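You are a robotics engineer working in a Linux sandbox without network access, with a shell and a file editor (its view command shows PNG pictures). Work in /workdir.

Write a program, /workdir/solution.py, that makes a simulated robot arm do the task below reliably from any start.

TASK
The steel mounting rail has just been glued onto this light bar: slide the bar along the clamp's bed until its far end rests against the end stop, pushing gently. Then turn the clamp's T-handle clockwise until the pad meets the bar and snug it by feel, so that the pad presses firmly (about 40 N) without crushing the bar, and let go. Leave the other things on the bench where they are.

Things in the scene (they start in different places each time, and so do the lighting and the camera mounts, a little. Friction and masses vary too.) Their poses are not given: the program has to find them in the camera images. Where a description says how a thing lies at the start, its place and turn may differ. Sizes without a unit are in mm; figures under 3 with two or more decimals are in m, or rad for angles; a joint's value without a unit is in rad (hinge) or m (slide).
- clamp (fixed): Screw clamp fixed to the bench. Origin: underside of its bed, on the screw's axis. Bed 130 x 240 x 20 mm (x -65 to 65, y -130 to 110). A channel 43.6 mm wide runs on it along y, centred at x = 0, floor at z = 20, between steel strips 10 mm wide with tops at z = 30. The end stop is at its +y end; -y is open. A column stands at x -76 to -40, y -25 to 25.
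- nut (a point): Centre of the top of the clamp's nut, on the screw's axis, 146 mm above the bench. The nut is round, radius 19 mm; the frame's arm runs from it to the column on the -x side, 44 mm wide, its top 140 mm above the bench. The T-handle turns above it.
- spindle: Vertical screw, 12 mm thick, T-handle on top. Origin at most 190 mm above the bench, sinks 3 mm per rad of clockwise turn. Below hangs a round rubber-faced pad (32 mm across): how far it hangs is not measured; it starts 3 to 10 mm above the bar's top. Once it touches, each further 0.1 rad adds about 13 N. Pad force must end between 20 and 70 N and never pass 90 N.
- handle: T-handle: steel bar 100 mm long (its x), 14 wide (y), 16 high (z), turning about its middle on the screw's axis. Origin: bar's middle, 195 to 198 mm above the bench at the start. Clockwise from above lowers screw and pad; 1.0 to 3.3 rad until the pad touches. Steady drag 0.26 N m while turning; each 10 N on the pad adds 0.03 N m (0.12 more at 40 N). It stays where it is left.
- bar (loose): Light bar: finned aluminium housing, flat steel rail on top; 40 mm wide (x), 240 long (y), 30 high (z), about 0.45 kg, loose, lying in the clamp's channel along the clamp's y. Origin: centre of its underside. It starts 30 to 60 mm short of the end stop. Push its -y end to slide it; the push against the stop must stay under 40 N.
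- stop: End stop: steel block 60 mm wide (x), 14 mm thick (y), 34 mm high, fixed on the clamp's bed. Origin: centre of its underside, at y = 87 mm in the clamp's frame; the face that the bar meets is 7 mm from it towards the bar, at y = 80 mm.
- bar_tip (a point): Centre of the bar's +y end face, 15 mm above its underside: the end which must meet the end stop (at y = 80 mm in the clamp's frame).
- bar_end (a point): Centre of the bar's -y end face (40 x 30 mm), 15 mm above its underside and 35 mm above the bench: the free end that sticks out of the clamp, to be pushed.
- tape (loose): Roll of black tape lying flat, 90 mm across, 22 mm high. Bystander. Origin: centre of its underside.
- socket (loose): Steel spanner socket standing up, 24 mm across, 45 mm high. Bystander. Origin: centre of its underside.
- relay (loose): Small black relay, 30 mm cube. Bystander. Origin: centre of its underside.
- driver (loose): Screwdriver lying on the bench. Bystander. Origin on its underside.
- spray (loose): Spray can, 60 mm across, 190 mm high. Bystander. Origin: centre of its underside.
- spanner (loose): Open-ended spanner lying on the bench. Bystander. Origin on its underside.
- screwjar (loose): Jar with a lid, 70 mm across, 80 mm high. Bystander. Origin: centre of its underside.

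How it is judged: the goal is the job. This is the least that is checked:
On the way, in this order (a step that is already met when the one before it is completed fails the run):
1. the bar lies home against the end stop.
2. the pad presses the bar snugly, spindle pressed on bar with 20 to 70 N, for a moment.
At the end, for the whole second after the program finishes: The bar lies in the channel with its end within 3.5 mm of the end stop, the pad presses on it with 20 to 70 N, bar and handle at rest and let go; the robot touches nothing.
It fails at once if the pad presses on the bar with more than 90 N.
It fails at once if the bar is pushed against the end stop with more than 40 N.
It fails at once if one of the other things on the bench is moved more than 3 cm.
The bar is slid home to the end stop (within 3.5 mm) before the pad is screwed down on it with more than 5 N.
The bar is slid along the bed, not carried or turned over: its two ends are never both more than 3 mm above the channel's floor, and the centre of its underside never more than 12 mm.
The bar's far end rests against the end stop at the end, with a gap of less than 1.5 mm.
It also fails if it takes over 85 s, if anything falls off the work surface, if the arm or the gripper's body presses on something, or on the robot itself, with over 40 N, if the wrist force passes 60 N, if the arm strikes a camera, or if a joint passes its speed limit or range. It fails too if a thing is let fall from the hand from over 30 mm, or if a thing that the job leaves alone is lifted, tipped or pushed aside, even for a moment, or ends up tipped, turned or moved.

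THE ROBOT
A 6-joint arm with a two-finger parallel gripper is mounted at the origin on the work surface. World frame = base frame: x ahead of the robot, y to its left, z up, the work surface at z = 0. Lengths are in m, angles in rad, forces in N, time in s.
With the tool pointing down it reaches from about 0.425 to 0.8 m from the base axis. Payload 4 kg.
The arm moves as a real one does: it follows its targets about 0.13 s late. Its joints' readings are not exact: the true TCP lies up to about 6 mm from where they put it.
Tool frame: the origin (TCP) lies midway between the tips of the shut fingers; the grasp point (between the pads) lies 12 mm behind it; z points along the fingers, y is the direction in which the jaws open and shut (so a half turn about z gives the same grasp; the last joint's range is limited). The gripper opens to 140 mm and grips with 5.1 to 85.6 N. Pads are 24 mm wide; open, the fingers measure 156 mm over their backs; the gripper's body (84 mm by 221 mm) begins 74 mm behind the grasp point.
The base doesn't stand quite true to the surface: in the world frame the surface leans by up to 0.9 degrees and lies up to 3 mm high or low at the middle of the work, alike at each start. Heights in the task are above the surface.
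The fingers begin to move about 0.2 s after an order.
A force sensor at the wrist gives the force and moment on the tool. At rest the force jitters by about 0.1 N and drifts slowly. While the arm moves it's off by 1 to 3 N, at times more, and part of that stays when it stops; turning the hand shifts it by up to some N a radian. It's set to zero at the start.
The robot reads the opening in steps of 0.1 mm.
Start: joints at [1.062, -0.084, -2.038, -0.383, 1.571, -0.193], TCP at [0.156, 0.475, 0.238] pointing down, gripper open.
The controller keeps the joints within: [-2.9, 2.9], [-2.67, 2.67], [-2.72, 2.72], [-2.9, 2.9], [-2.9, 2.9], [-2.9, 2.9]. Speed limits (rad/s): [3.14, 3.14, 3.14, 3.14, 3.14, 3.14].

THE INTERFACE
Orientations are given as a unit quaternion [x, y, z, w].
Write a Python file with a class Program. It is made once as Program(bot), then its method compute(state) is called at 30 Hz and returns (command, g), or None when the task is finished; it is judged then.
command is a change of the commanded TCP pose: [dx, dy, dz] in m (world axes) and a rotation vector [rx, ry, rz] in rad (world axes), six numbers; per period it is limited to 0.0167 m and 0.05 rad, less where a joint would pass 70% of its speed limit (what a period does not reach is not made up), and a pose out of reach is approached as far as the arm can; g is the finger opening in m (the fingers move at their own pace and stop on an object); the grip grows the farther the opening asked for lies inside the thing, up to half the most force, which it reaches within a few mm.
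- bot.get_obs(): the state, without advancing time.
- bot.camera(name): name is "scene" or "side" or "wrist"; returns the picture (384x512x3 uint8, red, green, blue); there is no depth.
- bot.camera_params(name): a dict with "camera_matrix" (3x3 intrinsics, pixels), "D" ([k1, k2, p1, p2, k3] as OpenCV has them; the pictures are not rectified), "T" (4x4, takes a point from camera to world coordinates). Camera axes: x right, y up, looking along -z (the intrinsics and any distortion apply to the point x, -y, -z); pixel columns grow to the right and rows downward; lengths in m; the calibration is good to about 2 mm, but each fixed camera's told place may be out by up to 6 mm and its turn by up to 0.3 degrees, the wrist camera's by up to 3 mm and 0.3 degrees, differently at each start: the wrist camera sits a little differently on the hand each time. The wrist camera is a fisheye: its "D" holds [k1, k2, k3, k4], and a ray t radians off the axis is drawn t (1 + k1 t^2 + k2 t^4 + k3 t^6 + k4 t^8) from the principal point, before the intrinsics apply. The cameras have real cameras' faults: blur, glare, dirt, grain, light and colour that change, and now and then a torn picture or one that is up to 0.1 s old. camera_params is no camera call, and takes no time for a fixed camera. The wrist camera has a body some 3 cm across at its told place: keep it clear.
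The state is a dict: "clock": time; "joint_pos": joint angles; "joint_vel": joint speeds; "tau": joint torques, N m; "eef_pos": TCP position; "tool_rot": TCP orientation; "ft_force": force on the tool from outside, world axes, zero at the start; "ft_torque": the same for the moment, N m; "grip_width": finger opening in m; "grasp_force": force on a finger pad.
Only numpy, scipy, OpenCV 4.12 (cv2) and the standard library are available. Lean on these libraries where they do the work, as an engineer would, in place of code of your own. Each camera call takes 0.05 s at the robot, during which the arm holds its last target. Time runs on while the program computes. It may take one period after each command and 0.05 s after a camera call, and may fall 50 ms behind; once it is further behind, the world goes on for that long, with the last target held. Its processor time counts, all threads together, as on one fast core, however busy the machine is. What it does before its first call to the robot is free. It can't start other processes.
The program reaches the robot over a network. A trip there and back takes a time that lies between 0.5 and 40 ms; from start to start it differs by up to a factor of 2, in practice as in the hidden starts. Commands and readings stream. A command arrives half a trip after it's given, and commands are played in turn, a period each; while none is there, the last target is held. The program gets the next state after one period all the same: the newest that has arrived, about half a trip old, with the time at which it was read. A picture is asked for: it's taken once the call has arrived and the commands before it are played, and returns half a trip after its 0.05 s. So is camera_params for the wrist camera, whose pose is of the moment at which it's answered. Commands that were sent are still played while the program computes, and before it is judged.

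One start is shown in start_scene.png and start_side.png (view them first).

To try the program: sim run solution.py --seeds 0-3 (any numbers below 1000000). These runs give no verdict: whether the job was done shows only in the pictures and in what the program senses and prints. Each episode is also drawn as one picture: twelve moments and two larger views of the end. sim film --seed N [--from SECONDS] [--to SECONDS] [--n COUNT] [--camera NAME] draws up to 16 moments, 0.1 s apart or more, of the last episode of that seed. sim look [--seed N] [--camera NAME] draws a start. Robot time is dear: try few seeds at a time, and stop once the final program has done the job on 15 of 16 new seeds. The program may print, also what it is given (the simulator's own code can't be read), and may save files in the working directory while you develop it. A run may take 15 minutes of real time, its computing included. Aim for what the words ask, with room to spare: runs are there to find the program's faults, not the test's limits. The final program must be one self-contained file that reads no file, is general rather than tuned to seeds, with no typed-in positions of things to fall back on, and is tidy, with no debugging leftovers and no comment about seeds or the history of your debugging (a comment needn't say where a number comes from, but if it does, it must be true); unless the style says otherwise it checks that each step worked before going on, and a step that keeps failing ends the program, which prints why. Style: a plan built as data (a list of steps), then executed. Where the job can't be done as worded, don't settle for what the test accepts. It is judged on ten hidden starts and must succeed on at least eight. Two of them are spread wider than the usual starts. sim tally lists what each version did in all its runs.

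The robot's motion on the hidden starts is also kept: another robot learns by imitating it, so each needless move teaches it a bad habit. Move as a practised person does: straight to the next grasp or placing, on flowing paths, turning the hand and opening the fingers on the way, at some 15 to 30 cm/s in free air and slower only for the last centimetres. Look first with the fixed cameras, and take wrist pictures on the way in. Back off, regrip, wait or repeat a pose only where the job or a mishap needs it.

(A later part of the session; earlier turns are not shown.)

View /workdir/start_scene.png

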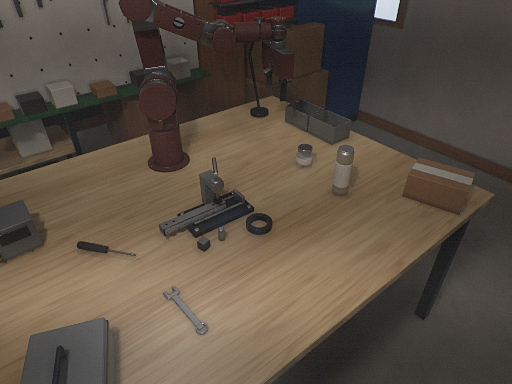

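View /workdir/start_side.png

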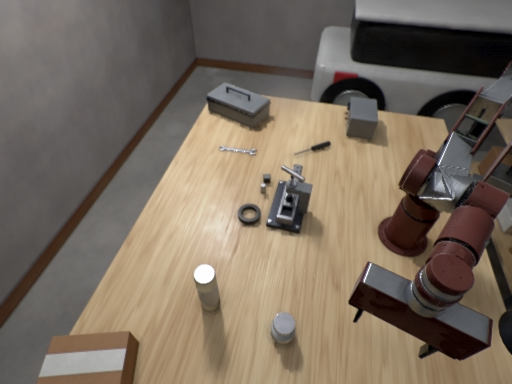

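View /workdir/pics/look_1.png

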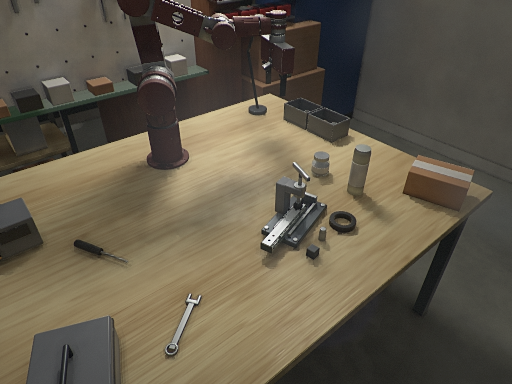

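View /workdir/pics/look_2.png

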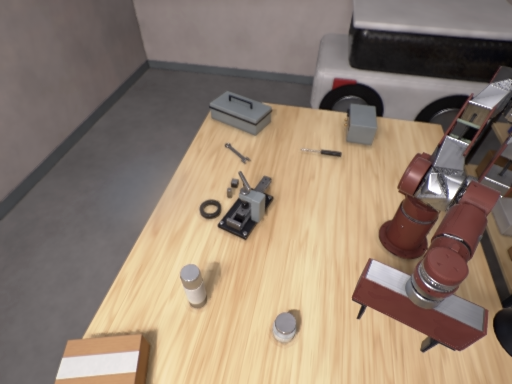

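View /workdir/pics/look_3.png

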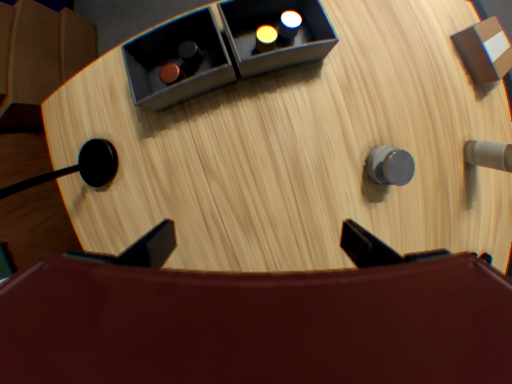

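```bash
cd /workdir; mkdir -p data dev; cat > dev/probe.py <<'E'
import numpy as np, pickle, time, os, glob
class Program:
    def __init__(s, bot):
        s.bot=bot
    def compute(s, st):
        b=s.bot; d={'state':st}
        for n in ('scene','side','wrist'):
            d[n]=[b.camera(n) for _ in range(2)]; d[n+'_p']=b.camera_params(n)
        k=len(glob.glob('/workdir/data/start_*.pkl'))
        pickle.dump(d,open('/workdir/data/start_%03d_%d.pkl'%(k,os.getpid()),'wb'))
        np.set_printoptions(precision=4,suppress=True)
        if k==0:
            print(st)
            for n in ('scene','side','wrist'): print(n,d[n+'_p'])
        print(b.get_obs()['clock'])
        return None
E
sim run dev/probe.py --seeds 0; ls data pics
```

```text
seed 0: ran (1.71 s)
  peaks (forces smoothed over 0.04 s; joint_speed as a share of its limit): {'wrist_N': 0.11, 'joint_speed': 0.0}
  printed:
    {'clock': 0.0, 'joint_pos': array([ 1.0614, -0.0837, -2.0472, -0.3786,  1.5708, -0.1926]), 'joint_vel': array([-0.0013, -0.0002, -0.0004, -0.0006, -0.0013,  0.0001]), 'tau': array([  0.2424, -26.0327,  25.8568,  -6.1076,   0.0161,   0.0067]), 'eef_pos': array([0.1535, 0.4709, 0.2326]), 'tool_rot': array([ 0.8098,  0.5867, -0.0064,  0.003 ]), 'ft_force': array([0., 0., 0.]), 'ft_torque': array([-0.    , -0.0005,  0.0003]), 'grasp_force': 0.0, 'grip_width': 0.140481}
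    scene {'camera_matrix': array([[369.1627,   0.    , 255.5   ],
           [  0.    , 369.1627, 191.5   ],
           [  0.    ,   0.    ,   1.    ]]), 'D': array([-0.,  0.,  0.,  0.,  0.]), 'T': array([[ 0.6224, -0.4875,  0.6123,  1.2901],
           [ 0.7827,  0.3884, -0.4863, -0.5585],
           [-0.0007,  0.782 ,  0.6233,  0.8739],
           [ 0.    ,  0.    ,  0.    ,  1.    ]])}
    side {'camera_matrix': array([[313.136,   0.   , 255.148],
           [  0.   , 312.776, 190.724],
           [  0.   ,   0.   ,   1.   ]]), 'D': array([-0.0547,  0.0615,  0.0004,  0.0008, -0.0205]), 'T': array([[-0.9785,  0.1535, -0.1377,  0.4166],
           [-0.2061, -0.7025,  0.6812,  0.785 ],
           [ 0.0079,  0.695 ,  0.719 ,  0.955 ],
           [ 0.    ,  0.    ,  0.    ,  1.    ]])}
    wrist {'camera_matrix': array([[239.9552,   0.    , 252.5688],
           [  0.    , 239.9584, 200.2584],
           [  0.    ,   0.    ,   1.    ]]), 'D': array([-0.0233, -0.0003, -0.0001, -0.0005]), 'T': array([[ 0.9502,  0.3014,  0.0794,  0.1723],
           [-0.3117,  0.9209,  0.2339,  0.5405],
           [-0.0026, -0.247 ,  0.969 ,  0.414 ],
           [ 0.    ,  0.    ,  0.    ,  1.    ]])}
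    0.4
1 run
data:
start_000_1072.pkl

pics:
look_1.png
look_2.png
look_3.png
```

```bash
cd /workdir; sed -i "s/k=len(glob.glob('\/workdir\/data\/start_\*.pkl'))/k=1/; s/'\/workdir\/data\/start_%03d_%d.pkl'%(k,os.getpid())/'\/workdir\/data\/start_%d.pkl'%time.time_ns()/" dev/probe.py; sim run dev/probe.py --seeds 1-11 | grep -v peaks | paste - - - ; ls data; sim tally
python3 -c "
import cv2,numpy as np,pickle,glob
L=[pickle.load(open(f,'rb')) for f in sorted(glob.glob('data/start_*'))]
for n,(r,c) in (('scene',(slice(100,340),slice(90,400))),('side',(slice(100,340),slice(130,440)))):
    ims=[d[n][0][r,c,::-1] for d in L]
    cv2.imwrite(n+'_all.png',cv2.resize(np.vstack([np.hstack(ims[i:i+4]) for i in (0,4,8)]),None,fx=1.5,fy=1.5,interpolation=cv2.INTER_CUBIC))
for d in L: print(d['scene_p']['T'][:3,3].round(3),d['side_p']['T'][:3,3].round(3),d['scene_p']['D'],d['state']['eef_pos'].round(3))"
```

View /workdir/scene_all.png

View /workdir/side_all.png

```text
seed 1: ran (1.72 s)	  printed:	    0.4167
seed 2: ran (1.76 s)	  printed:	    0.45
seed 3: ran (1.74 s)	  printed:	    0.4333
seed 4: ran (1.71 s)	  printed:	    0.4
seed 5: ran (1.76 s)	  printed:	    0.45
seed 6: ran (1.71 s)	  printed:	    0.4
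seed 7: ran (1.7 s)	  printed:	    0.3917
seed 8: ran (1.71 s)	  printed:	    0.4
seed 9: ran (1.72 s)	  printed:	    0.4167
seed 10: ran (1.71 s)	  printed:	    0.4
seed 11: ran (1.71 s)	  printed:	    0.4
11 run		
start_000_1072.pkl
start_1799224128647591611.pkl
start_1799224129233354118.pkl
start_1799224129883812934.pkl
start_1799224129923488843.pkl
start_1799224134044818623.pkl
start_1799224135402019607.pkl
start_1799224135423855954.pkl
start_1799224135578327109.pkl
start_1799224138813849098.pkl
start_1799224139808510262.pkl
start_1799224139943260492.pkl
version 1, dev/probe.py: 1 runs, on seeds 0; peak wrist force 0 N, highest fall 0 mm, largest shift of a thing to be left alone 0 mm
version 2, dev/probe.py: 11 runs, on seeds 1-11; peak wrist force 0 N, highest fall 0 mm, largest shift of a thing to be left alone 0 mm
The program as it stands hasn't run.
[ 1.29  -0.558  0.874] [0.417 0.785 0.955] [-0.  0.  0.  0.  0.] [0.153 0.471 0.233]
[ 1.309 -0.551  0.859] [0.412 0.803 0.992] [-0.  0.  0.  0.  0.] [0.153 0.471 0.233]
[ 1.294 -0.583  0.837] [0.416 0.8   0.97 ] [-0.  0.  0.  0.  0.] [0.153 0.471 0.233]
[ 1.309 -0.568  0.861] [0.396 0.809 0.955] [-0.  0.  0.  0.  0.] [0.153 0.471 0.233]
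[ 1.305 -0.543  0.861] [0.431 0.772 0.985] [-0.  0.  0.  0.  0.] [0.153 0.471 0.233]
[ 1.297 -0.572  0.861] [0.398 0.797 0.974] [-0.  0.  0.  0.  0.] [0.153 0.471 0.233]
[ 1.322 -0.56   0.835] [0.43  0.788 0.995] [-0.  0.  0.  0.  0.] [0.153 0.471 0.233]
[ 1.292 -0.566  0.867] [0.417 0.787 0.968] [-0.  0.  0.  0.  0.] [0.153 0.471 0.233]
[ 1.283 -0.574  0.836] [0.399 0.782 0.975] [-0.  0.  0.  0.  0.] [0.153 0.471 0.233]
[ 1.298 -0.552  0.847] [0.429 0.802 0.978] [-0.  0.  0.  0.  0.] [0.153 0.471 0.233]
[ 1.285 -0.542  0.859] [0.423 0.783 0.998] [-0.  0.  0.  0.  0.] [0.153 0.471 0.233]
[ 1.294 -0.554  0.858] [0.431 0.806 0.992] [-0.  0.  0.  0.  0.] [0.153 0.471 0.233]
```

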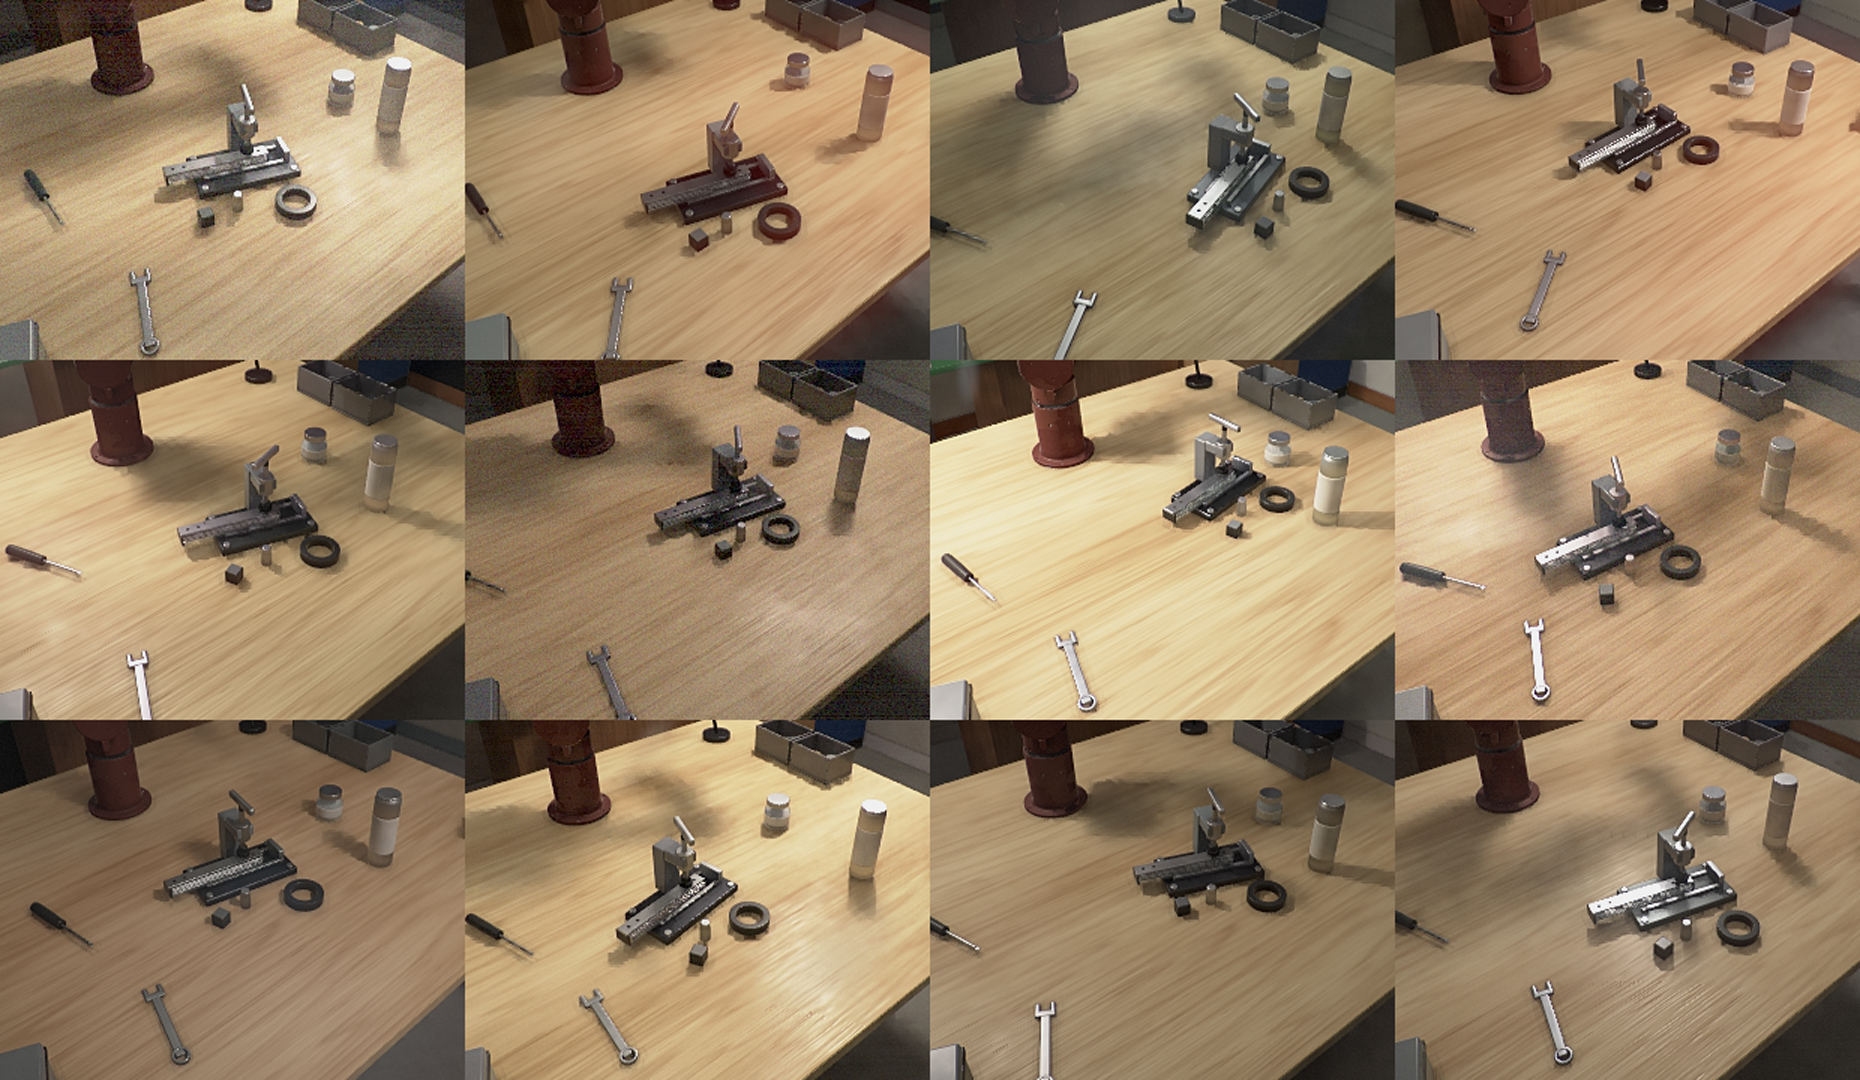

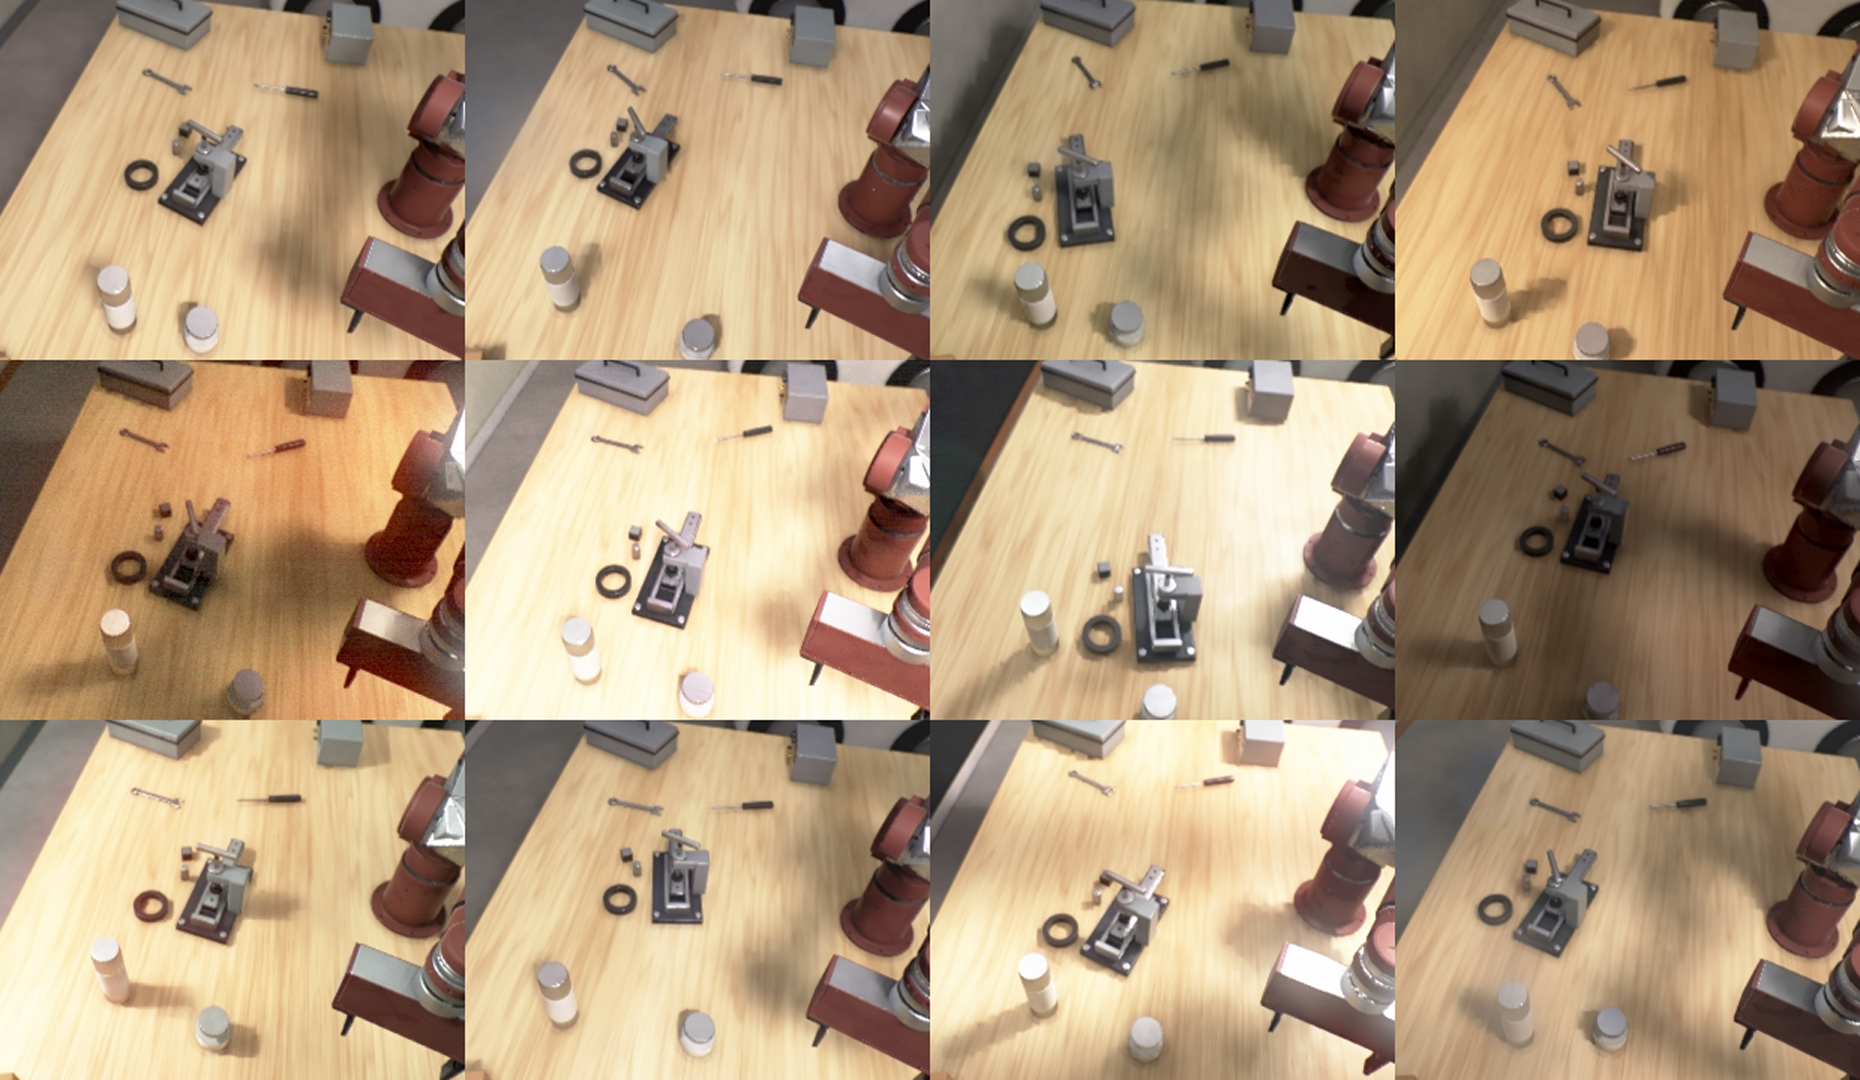

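```bash
cd /workdir; cat > dev/coarse.py <<'E'
import numpy as np, cv2, pickle, glob, time
cv2.setNumThreads(1)
def project(P,p,fish=False):
    T=p['T']; c=(np.asarray(P,float).reshape(-1,3)-T[:3,3])@T[:3,:3]*[1,-1,-1]
    z=np.zeros(3)
    f=cv2.fisheye.projectPoints if fish else cv2.projectPoints
    return f(c.reshape(-1,1,3),z,z,p['camera_matrix'],p['D'])[0].reshape(-1,2)
def oddness(img):
    sm=cv2.GaussianBlur(img,(0,0),0.8)
    bench=cv2.resize(cv2.medianBlur(cv2.resize(sm,None,fx=.25,fy=.25,interpolation=cv2.INTER_AREA),31),img.shape[1::-1])
    r=np.log((sm+np.float32(8))/(bench+np.float32(8)))
    warm=np.log((bench[...,0]+8.)/(bench[...,2]+8.)).astype(np.float32)
    grey=(r[...,2]-r[...,0])/np.maximum(warm,.2)
    dark=-r.mean(2)
    return np.clip(np.maximum((grey-.2)/.4,(dark-.4)/.4),0,1)
CELL=.006
def coarse(views):
    xs=np.arange(.25,.95,CELL); ys=np.arange(-.5,.5,CELL)
    X,Y=np.meshgrid(xs[::4],ys[::4])
    odd=[oddness(i) for i,p in views]
    layers={.02:[(-.065,.065,-.13,.11)],.045:[(-.02,.02,-.2,.03)],.125:[(-.076,.019,-.022,.022)]}
    hull={}
    X,Y=np.meshgrid(xs,ys)
    for z in layers:
        P=np.stack([X,Y,X*0+z],-1)
        hull[z]=np.min([cv2.remap(o,project(P,p).reshape(*X.shape,2).astype(np.float32),None,cv2.INTER_LINEAR) for o,(i,p) in zip(odd,views)],0)
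    g=np.arange(-40,41)*CELL; U,V=np.meshgrid(g,g)
    best=[]
    for yaw in np.arange(-np.pi,np.pi,np.pi/30):
        u=U*np.cos(yaw)+V*np.sin(yaw); v=-U*np.sin(yaw)+V*np.cos(yaw)
        s=0
        for z,((x0,x1,y0,y1),) in layers.items():
            d=np.maximum(np.maximum(x0-u,u-x1),np.maximum(y0-v,v-y1))
            ins=d<0; ring=(d>0)&(d<.025)
            s=s+cv2.filter2D(hull[z],-1,(ins/ins.sum()-ring/ring.sum()).astype(np.float32),borderType=cv2.BORDER_CONSTANT)
        _,m,_,(i,j)=cv2.minMaxLoc(s)
        best.append((m/3,xs[i],ys[j],yaw))
    best.sort(reverse=True)
    b=best[0]
    sec=[c for c in best if abs((c[3]-b[3]+np.pi)%(2*np.pi)-np.pi)>.6][0]
    return b,sec,odd
if __name__=='__main__':
    L=[pickle.load(open(f,'rb')) for f in sorted(glob.glob('data/start_*'))]
    O=[]
    for d in L:
        t=time.time(); b,s,odd=coarse([(d[n][0],d[n+'_p']) for n in('scene','side')]); print(np.round(b,3),np.round(s,3),round(time.time()-t,3))
        O.append(np.hstack([odd[0][120:300,150:380],odd[1][120:300,150:380]]))
    cv2.imwrite('z.png',np.vstack([np.hstack(O[i:i+3]) for i in (0,3,6,9)])*255)
E
python3 dev/coarse.py 2>&1 | grep -v WARN
```

View /workdir/z.png

```text
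[ 0.581  0.526  0.046 -0.314] [0.401 0.49  0.058 2.304] 0.372
[ 0.482  0.622  0.01  -0.314] [ 0.397  0.616 -0.008  2.827] 0.323
[0.528 0.64  0.142 0.314] [ 0.401  0.634  0.112 -2.618] 0.337
[0.593 0.448 0.1   0.105] [0.369 0.406 0.094 2.618] 0.365
[ 0.479  0.52   0.106 -0.314] [0.358 0.478 0.118 2.304] 0.347
[ 0.554  0.496  0.148 -0.209] [0.373 0.454 0.148 2.513] 0.329
[0.58  0.43  0.238 0.209] [ 0.369  0.448  0.148 -2.932] 0.321
[ 0.587  0.526 -0.014 -0.105] [ 0.398  0.478 -0.008  2.513] 0.367
[ 0.606  0.484  0.064 -0.209] [0.391 0.442 0.07  2.513] 0.324
[0.527 0.52  0.004 0.209] [ 0.39   0.526 -0.074 -3.037] 0.314
[ 0.583  0.508  0.142 -0.314] [0.43  0.502 0.112 2.827] 0.326
[ 0.607  0.622  0.112 -0.209] [0.375 0.592 0.112 2.409] 0.323
```

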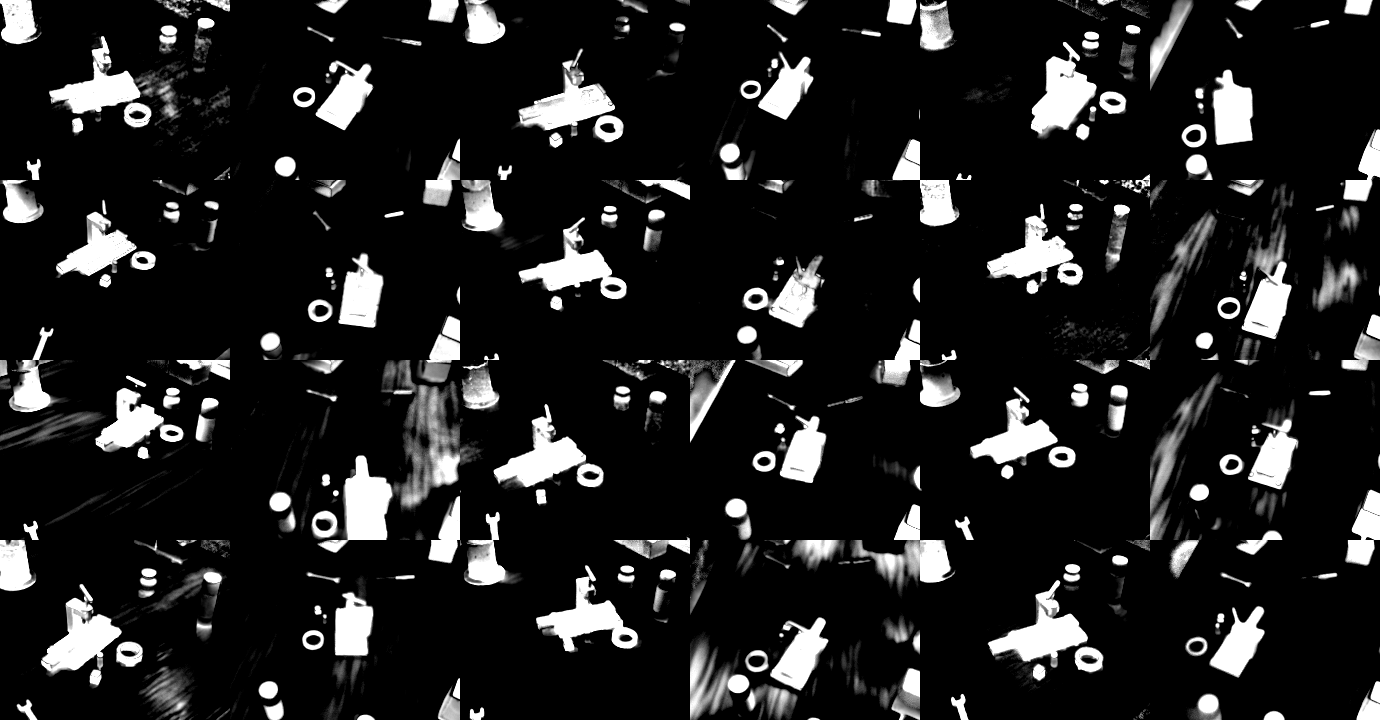

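```bash
cd /workdir; (sed '/^if __name__/,$d' dev/coarse.py; cat <<'E'
from scipy.spatial.transform import Rotation as R
def down(yaw): return R.from_euler('z',yaw)*R.from_euler('x',np.pi)
class Program:
    def __init__(s,bot): s.bot=bot; s.gen=s.run(); s.log=[]; s.pics=[]; s.g=.14; s.tag=''
    def compute(s,st):
        s.st=st; r=next(s.gen,None)
        s.log.append((s.tag,st,None if r is None else (s.p.copy(),s.r.as_quat(),s.g)))
        if r is None: pickle.dump((s.log,s.pics,s.fixed,s.b),open('/workdir/data/fly_%d.pkl'%time.time_ns(),'wb'))
        return r
    def snap(s,tag,par=True):
        t0=s.bot.get_obs()['clock']; im=s.bot.camera('wrist'); st=s.bot.get_obs()
        s.pics.append((tag,im,t0,st,s.bot.camera_params('wrist') if par else None,s.bot.get_obs()))
    def go(s,p,yaw,T,snaps=()):
        p0=s.p.copy(); y0=s.yaw; n=int(T*30)
        for i in range(1,n+1):
            u=i/n; u=u**3*(10-15*u+6*u*u)
            q=p0+(p-p0)*u; s.yaw=y0+(yaw-y0)*u; r=down(s.yaw)
            c=np.r_[q-s.p,(r*s.r.inv()).as_rotvec()]; s.p=q; s.r=r
            yield c,s.g
            if i in snaps: s.snap('mov',False)
    def wait(s,T):
        for i in range(int(T*30)): yield np.zeros(6),s.g
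    def run(s):
        b=s.bot; s.p=s.st['eef_pos'].copy(); s.r=R.from_quat(s.st['tool_rot']); x=s.r.apply([1,0,0]); s.yaw=np.arctan2(x[1],x[0])
        s.fixed=[(b.camera(n),b.camera_params(n)) for n in('scene','side')]
        s.snap('start')
        (m,x,y,a),_,_=coarse(s.fixed); s.b=(x,y,a); print(s.b)
        W=lambda u,v,z:np.array([x+u*np.cos(a)-v*np.sin(a),y+u*np.sin(a)+v*np.cos(a),z])
        Y=a+np.pi/2
        s.tag='over'; yield from s.go(W(0,-.07,.28),Y,3); yield from s.wait(.5); s.snap('over')
        s.g=0
        s.tag='back'; yield from s.go(W(0,-.26,.25),Y,1.5,(12,22,32)); yield from s.wait(.5); s.snap('back')
        s.tag='down'; yield from s.go(W(0,-.26,.12),Y,1.2,(18,)); yield from s.wait(.5); s.snap('mid')
        yield from s.go(W(0,-.26,.04),Y,1.); yield from s.wait(.5); s.snap('low')
        s.tag='up'; yield from s.go(W(0,-.26,.25),Y,1.5); s.g=.13
        yield from s.go(W(0,0,.245),Y,1.5,(22,30,38)); yield from s.wait(.5); s.snap('hover')
        s.tag='turn'; yield from s.go(W(0,0,.245),Y-3.6,5); yield from s.wait(.6); s.snap('turned')
E
) > dev/fly.py; sim run dev/fly.py --seeds 0; ls data pics
python3 -c "
import cv2,numpy as np,pickle,glob
log,pics,fx,b=pickle.load(open(sorted(glob.glob('data/fly_*'))[-1],'rb'))
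ims=[p[1][...,::-1] for p in pics if p[0] not in('mov','start')]
cv2.imwrite('z.png',cv2.resize(np.vstack([np.hstack(ims[:3]),np.hstack(ims[3:6])]),None,fx=1.25,fy=1.25,interpolation=cv2.INTER_CUBIC))
for p in pics: print(p[0],p[2],p[3]['clock'],p[5]['clock'],p[3]['eef_pos'].round(4),p[3]['joint_pos'].round(3))
"; python3 -c "import matplotlib"
```

View /workdir/z.png

```text
seed 0: ran (20.59 s, 0.33 s of it while the program computed)
  peaks (forces smoothed over 0.04 s; joint_speed as a share of its limit): {'wrist_N': 4.2, 'joint_speed': 0.43}
  printed:
    (np.float64(0.5260000000000002), np.float64(0.046000000000000485), np.float64(-0.3141592653589753))
seed 0 drawn, picture: /workdir/pics/film_13_0.png
1 run
data:
fly_1799224248298318994.pkl
start_000_1072.pkl
start_1799224128647591611.pkl
start_1799224129233354118.pkl
start_1799224129883812934.pkl
start_1799224129923488843.pkl
start_1799224134044818623.pkl
start_1799224135402019607.pkl
start_1799224135423855954.pkl
start_1799224135578327109.pkl
start_1799224138813849098.pkl
start_1799224139808510262.pkl
start_1799224139943260492.pkl

pics:
film_13_0.png
look_1.png
look_2.png
look_3.png
start 0.125 0.1833 0.2 [0.1535 0.4709 0.2326] [ 1.061 -0.084 -2.047 -0.379  1.571 -0.193]
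over 4.0333 4.1 4.1167 [ 0.5066 -0.0163  0.2859] [-0.229 -0.114 -1.909 -0.228  1.584 -1.486]
mov 4.5167 4.5833 4.5833 [ 0.5022 -0.0308  0.2834] [-0.26  -0.125 -1.926 -0.234  1.585 -1.517]
mov 4.9167 4.975 4.975 [ 0.4841 -0.0864  0.2745] [-0.38  -0.155 -1.981 -0.257  1.585 -1.637]
mov 5.3083 5.375 5.375 [ 0.4608 -0.1586  0.2634] [-0.537 -0.16  -2.021 -0.292  1.585 -1.793]
back 6.3083 6.375 6.3917 [ 0.448  -0.197   0.2559] [-0.619 -0.142 -2.029 -0.314  1.585 -1.876]
mov 6.9917 7.0583 7.0583 [ 0.4483 -0.1973  0.2045] [-0.619 -0.067 -2.142 -0.504  1.585 -1.876]
mid 8.1583 8.225 8.2333 [ 0.448  -0.1973  0.1261] [-0.619  0.122 -2.265 -0.815  1.585 -1.876]
low 9.7333 9.8 9.8167 [ 0.448  -0.1972  0.0461] [-0.619  0.403 -2.314 -1.145  1.585 -1.876]
mov 12.05 12.1167 12.1167 [ 0.4795 -0.0985  0.2539] [-0.407 -0.141 -2.037 -0.325  1.585 -1.664]
mov 12.3833 12.45 12.45 [ 0.5051 -0.019   0.2521] [-0.236 -0.087 -1.996 -0.341  1.585 -1.494]
mov 12.7167 12.7833 12.7833 [0.5226 0.0356 0.2507] [-0.123 -0.025 -1.943 -0.351  1.585 -1.381]
hover 13.5167 13.5833 13.6 [0.5283 0.0501 0.2509] [-0.093 -0.004 -1.924 -0.355  1.584 -1.35 ]
turned 19.2 19.2667 19.2833 [0.5283 0.0502 0.2509] [-0.082  0.009 -1.898 -0.326  1.562  2.261]
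Traceback (most recent call last):
  File "<string>", line 1, in <module>
    import matplotlib
ModuleNotFoundError: No module named 'matplotlib'
```

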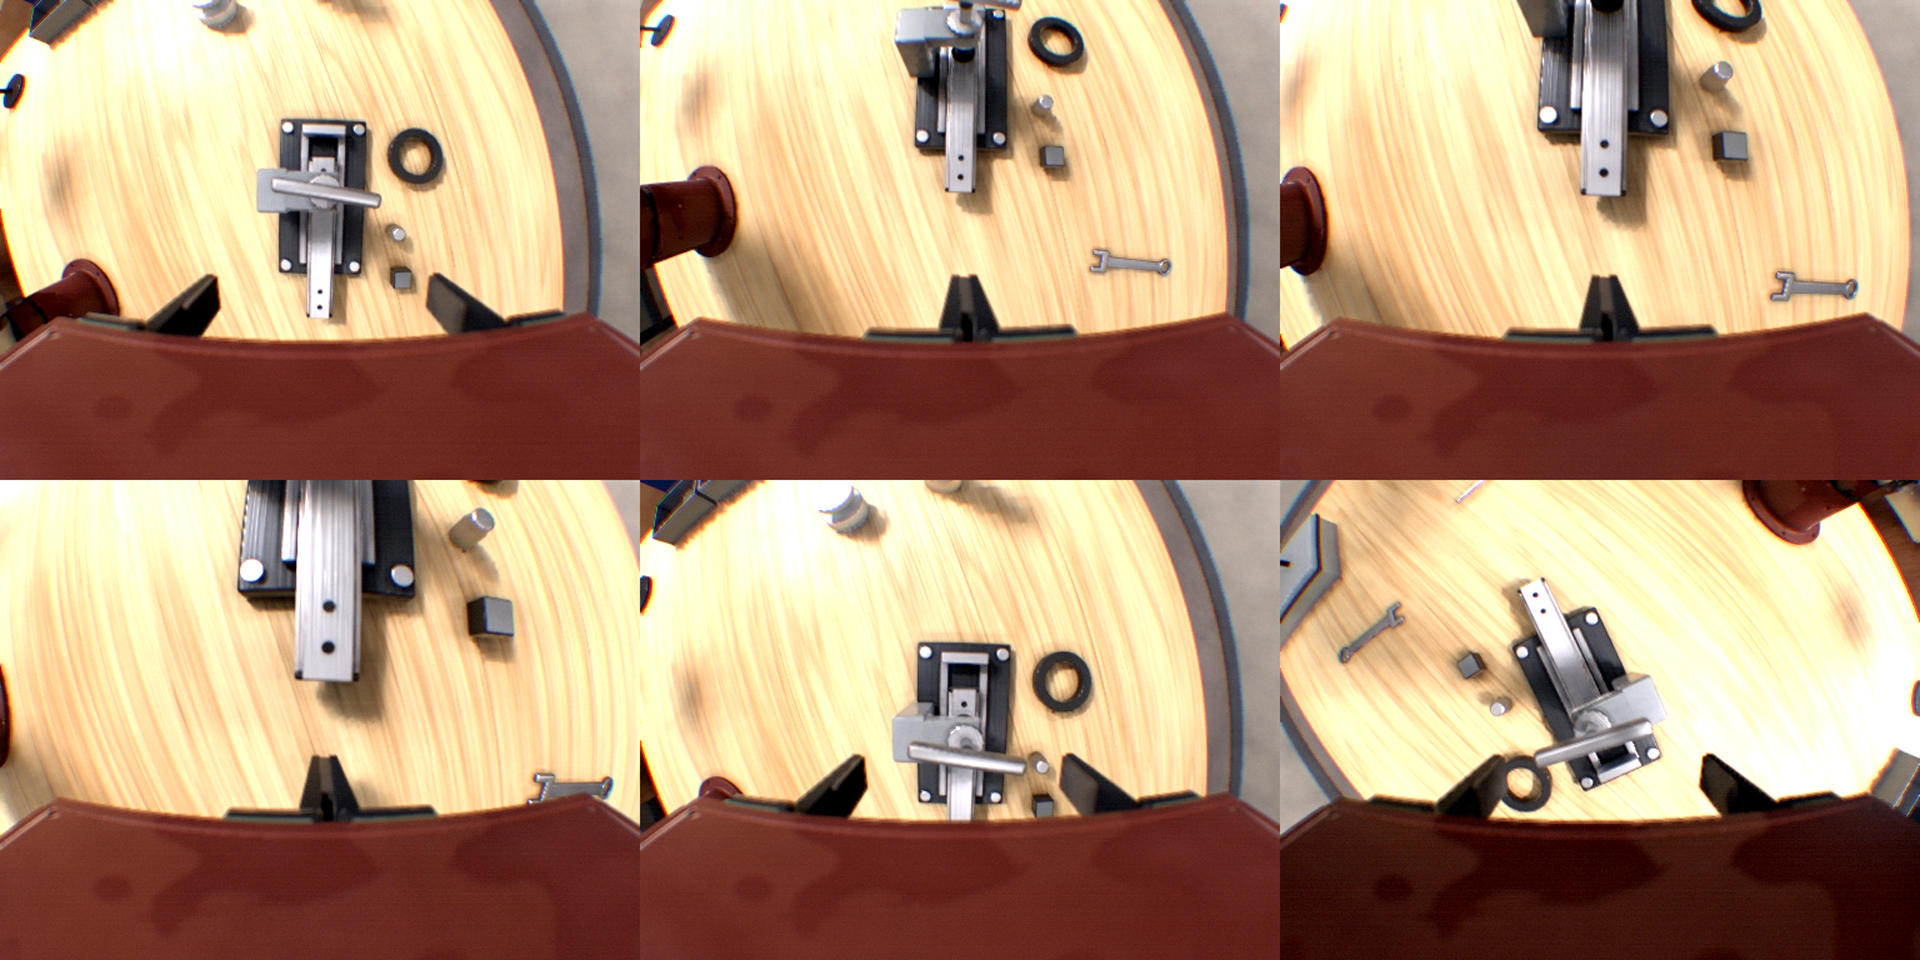

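```bash
cd /workdir; cat > dev/plot.py <<'E'
import numpy as np, cv2
COL=[(0,0,220),(0,150,0),(220,0,0),(0,0,0),(200,0,200)]
def plot(panels,fn='z.png',W=1500,H=220):
    out=[]
    for name,x,Y in panels:
        x=np.asarray(x,float);Y=np.asarray(Y,float).reshape(len(x),-1); im=np.full((H,W,3),255,np.uint8)
        lo,hi=Y.min(),Y.max(); hi+=1e-9
        fx=lambda v:70+(v-x.min())/(np.ptp(x)+1e-9)*(W-80); fy=lambda v:H-20-(v-lo)/(hi-lo)*(H-35)
        for v in np.linspace(lo,hi,5):
            cv2.line(im,(70,int(fy(v))),(W,int(fy(v))),(225,)*3); cv2.putText(im,'%.3g'%v,(2,int(fy(v))+4),0,.42,(0,0,0))
        for v in np.linspace(x.min(),x.max(),16):
            cv2.line(im,(int(fx(v)),0),(int(fx(v)),H-20),(225,)*3); cv2.putText(im,'%.2f'%v,(int(fx(v))-15,H-5),0,.4,(0,0,0))
        for k in range(Y.shape[1]): cv2.polylines(im,[np.int32(np.c_[fx(x),fy(Y[:,k])]*16)],False,COL[k%5],1,cv2.LINE_AA,4)
        cv2.putText(im,name,(80,14),0,.5,(0,0,0)); out.append(im)
    cv2.imwrite(fn,np.vstack(out))
E
python3 -c "
import sys;sys.path.insert(0,'dev')
from plot import *
import pickle,glob
from scipy.spatial.transform import Rotation as R
log,pics,fx,b=pickle.load(open(sorted(glob.glob('data/fly_*'))[-1],'rb'))
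log=log[:-1]
G=lambda k:np.array([l[1][k] for l in log]);t=G('clock')
C=np.array([l[2][0] for l in log]);Q=R.from_quat([l[2][1] for l in log])
er=(R.from_quat(G('tool_rot'))*Q.inv()).as_rotvec()
plot([('pos',t,G('eef_pos')),('err',t,np.clip(G('eef_pos')-C,-.01,.01)*1e3),('roterr',t,np.clip(er,-.03,.03)),('F',t,G('ft_force')),('M',t,G('ft_torque')),('Mz',t,G('ft_torque')[:,2]),('grip',t,G('grip_width'))],H=190)
for p in pics[:2]: print(p[3]['eef_pos'],p[3]['joint_pos'],p[3]['tool_rot'])
print(t[:6],G('eef_pos')[:6])
for p in pics:
  if p[4]:
    r=R.from_quat(p[5]['tool_rot']);T=p[4]['T']; print(r.inv().apply(T[:3,3]-p[5]['eef_pos']).round(4),(r.inv()*R.from_matrix(T[:3,:3])).as_rotvec().round(4))
"
```

View /workdir/z.png

```text
[0.15350214 0.47092763 0.23264967] [ 1.06139419 -0.08383868 -2.04722933 -0.37860253  1.57070981 -0.1925133 ] [ 0.80979845  0.58666646 -0.00632776  0.00298381]
[ 0.50663471 -0.01629138  0.28588365] [-0.22911822 -0.11418838 -1.9091722  -0.22800485  1.58439013 -1.48594829] [ 0.80893248  0.58785917  0.00638881 -0.00300384]
[0.     0.5667 0.6    0.6333 0.6667 0.7   ] [[0.15347963 0.47093983 0.23261123]
 [0.15348222 0.47092469 0.23264582]
 [0.15349809 0.47092338 0.23264646]
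 [0.15367868 0.47116504 0.23285456]
 [0.15399343 0.47142755 0.23331504]
 [0.15392947 0.47197464 0.23400627]]
[ 0.0695 -0.0042 -0.1823] [2.0962 2.0964 0.2483]
[ 0.0695 -0.0042 -0.1823] [2.0962 2.0964 0.2483]
[ 0.0695 -0.0042 -0.1823] [2.0962 2.0964 0.2484]
[ 0.0695 -0.0042 -0.1823] [2.0962 2.0965 0.2483]
[ 0.0695 -0.0042 -0.1823] [2.0962 2.0964 0.2484]
[ 0.0694 -0.0042 -0.1823] [2.0962 2.0965 0.2483]
[ 0.0695 -0.0042 -0.1823] [2.0962 2.0964 0.2483]
```

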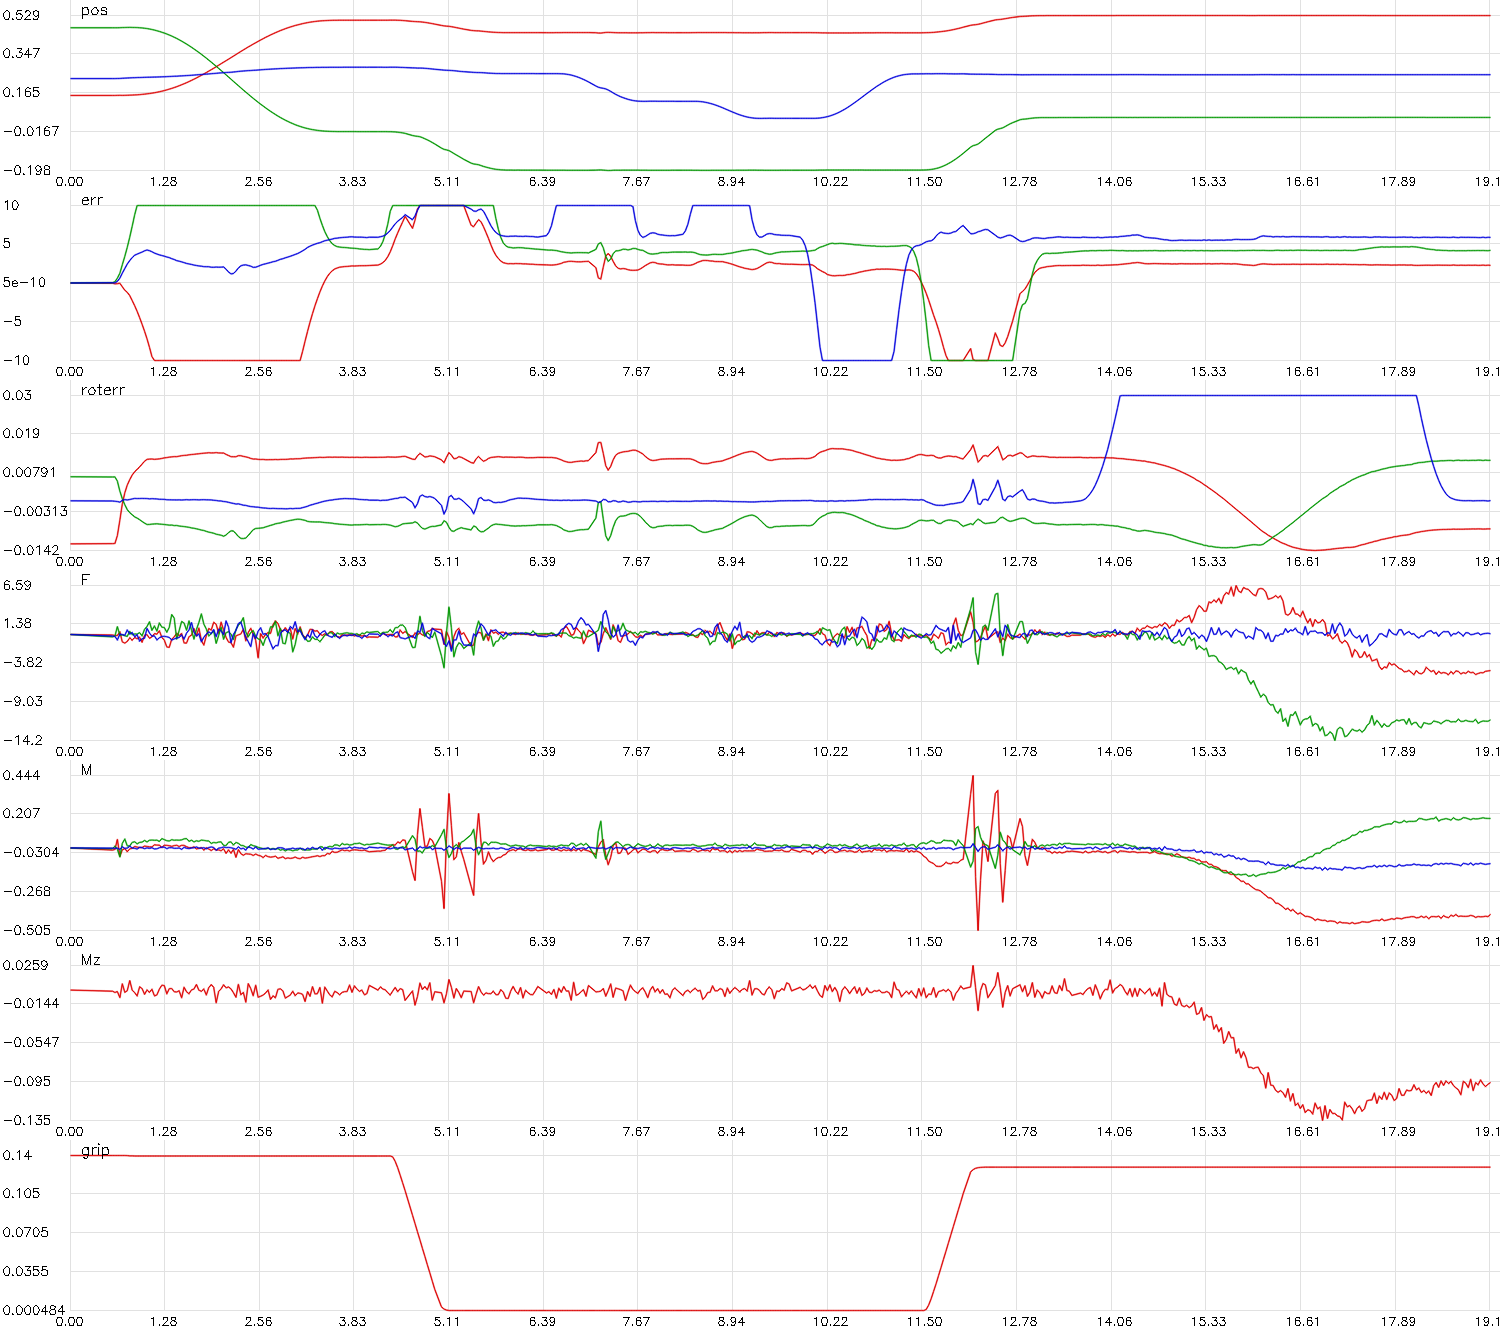

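```bash
cd /workdir; python3 -c "
import cv2,numpy as np,pickle,glob
log,pics,fx,b=pickle.load(open(sorted(glob.glob('data/fly_*'))[-1],'rb'))
P={p[0]:p[1][...,::-1] for p in pics}
ims=[P['over'][85:265,190:330],P['hover'][115:295,190:330],P['low'][0:180,185:345],P['back'][0:180,190:330]]
cv2.imwrite('z.png',cv2.resize(np.hstack(ims),None,fx=3.4,fy=3.4,interpolation=cv2.INTER_CUBIC))
from scipy.spatial.transform import Rotation as R
L=[l[1] for l in log if l[0]=='turn']
for s in L[::8]:
  r=R.from_quat(s['tool_rot']); print(s['joint_pos'][5].round(2),s['ft_force'].round(1),s['ft_torque'].round(3),r.inv().apply(s['ft_force']).round(1),r.inv().apply(s['ft_torque']).round(3),s['tau'][5].round(3))
"
```

View /workdir/z.png

```text
-1.35 [-0.1  0.2  0.3] [-0.019  0.024 -0.005] [ 0.2 -0.2 -0.3] [ 0.017 -0.026  0.005] 0.163
-1.35 [-0.2 -0.1  0.3] [-0.018  0.024 -0.001] [-0.1 -0.2 -0.3] [ 0.018 -0.025  0.001] 0.198
-1.33 [0.1 0.1 0. ] [-0.029  0.023  0.003] [ 0.1  0.1 -0. ] [ 0.013 -0.035 -0.003] 0.196
-1.28 [ 0.9 -0.7 -0.1] [-0.028  0.001 -0.006] [-0.4  1.1  0.1] [-0.01  -0.026  0.006] 0.267
-1.17 [ 1.  -0.5  0.3] [-0.03  -0.02  -0.006] [ 0.   1.2 -0.3] [-0.032 -0.017  0.006] 0.281
-1.01 [ 2.  -1.1 -0.2] [-0.036 -0.053 -0.015] [0.3 2.2 0.2] [-0.064  0.003  0.015] 0.283
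-0.79 [ 3.3 -2.  -0.1] [-0.074 -0.09  -0.025] [1.3 3.6 0.1] [-0.115  0.021  0.023] 0.308
-0.52 [ 4.4 -3.   0.1] [-0.116 -0.129 -0.036] [ 2.7  4.5 -0. ] [-0.159  0.069  0.034] 0.29
-0.2 [ 6.6 -4.5  0.7] [-0.181 -0.164 -0.065] [ 6.   5.2 -0.6] [-0.199  0.142  0.063] 0.265
0.14 [ 5.2 -7.   0.9] [-0.255 -0.173 -0.08 ] [ 6.7  5.6 -0.8] [-0.21   0.226  0.078] 0.283
0.5 [  5.2 -10.3  -0.1] [-0.338 -0.146 -0.104] [10.   5.7  0.3] [-0.202  0.308  0.102] 0.262
0.86 [  2.8 -10.4   0.9] [-0.392 -0.102 -0.12 ] [10.   3.9 -0.7] [-0.15   0.377  0.118] 0.21
1.2 [  2.  -12.    0.5] [-0.442 -0.034 -0.117] [12.   1.5 -0.3] [-0.096  0.433  0.117] 0.223
1.51 [ -0.4 -14.2   0.2] [-0.45   0.019 -0.128] [14.2  0.2  0. ] [-0.014  0.45   0.128] 0.18
1.76 [ -2.  -12.9  -0.3] [-0.463  0.078 -0.128] [13.  -1.5  0.5] [0.048 0.467 0.13 ] 0.14
1.97 [ -3.4 -12.2  -0.9] [-0.443  0.129 -0.107] [12.4 -2.5  1.1] [0.088 0.453 0.109] 0.162
2.12 [ -4.  -11.7   0. ] [-0.437  0.163 -0.114] [11.8 -3.7  0.1] [0.122 0.449 0.117] 0.126
2.21 [ -5.4 -11.9   0.1] [-0.421  0.163 -0.098] [12.5 -3.7  0.1] [0.153 0.424 0.101] 0.131
2.25 [ -4.8 -11.6   0.2] [-0.42   0.179 -0.099] [11.8 -4.5 -0. ] [0.158 0.427 0.102] 0.138
2.26 [ -5.3 -11.7   0.1] [-0.417  0.185 -0.099] [12.1 -4.4  0.1] [0.157 0.428 0.102] 0.187
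2.26 [ -5.1 -11.7   0. ] [-0.416  0.18  -0.104] [11.9 -4.5  0.1] [0.16  0.423 0.108] 0.174
2.26 [ -4.9 -11.8   0.2] [-0.413  0.176 -0.101] [11.9 -4.7 -0. ] [0.161 0.418 0.104] 0.143
```

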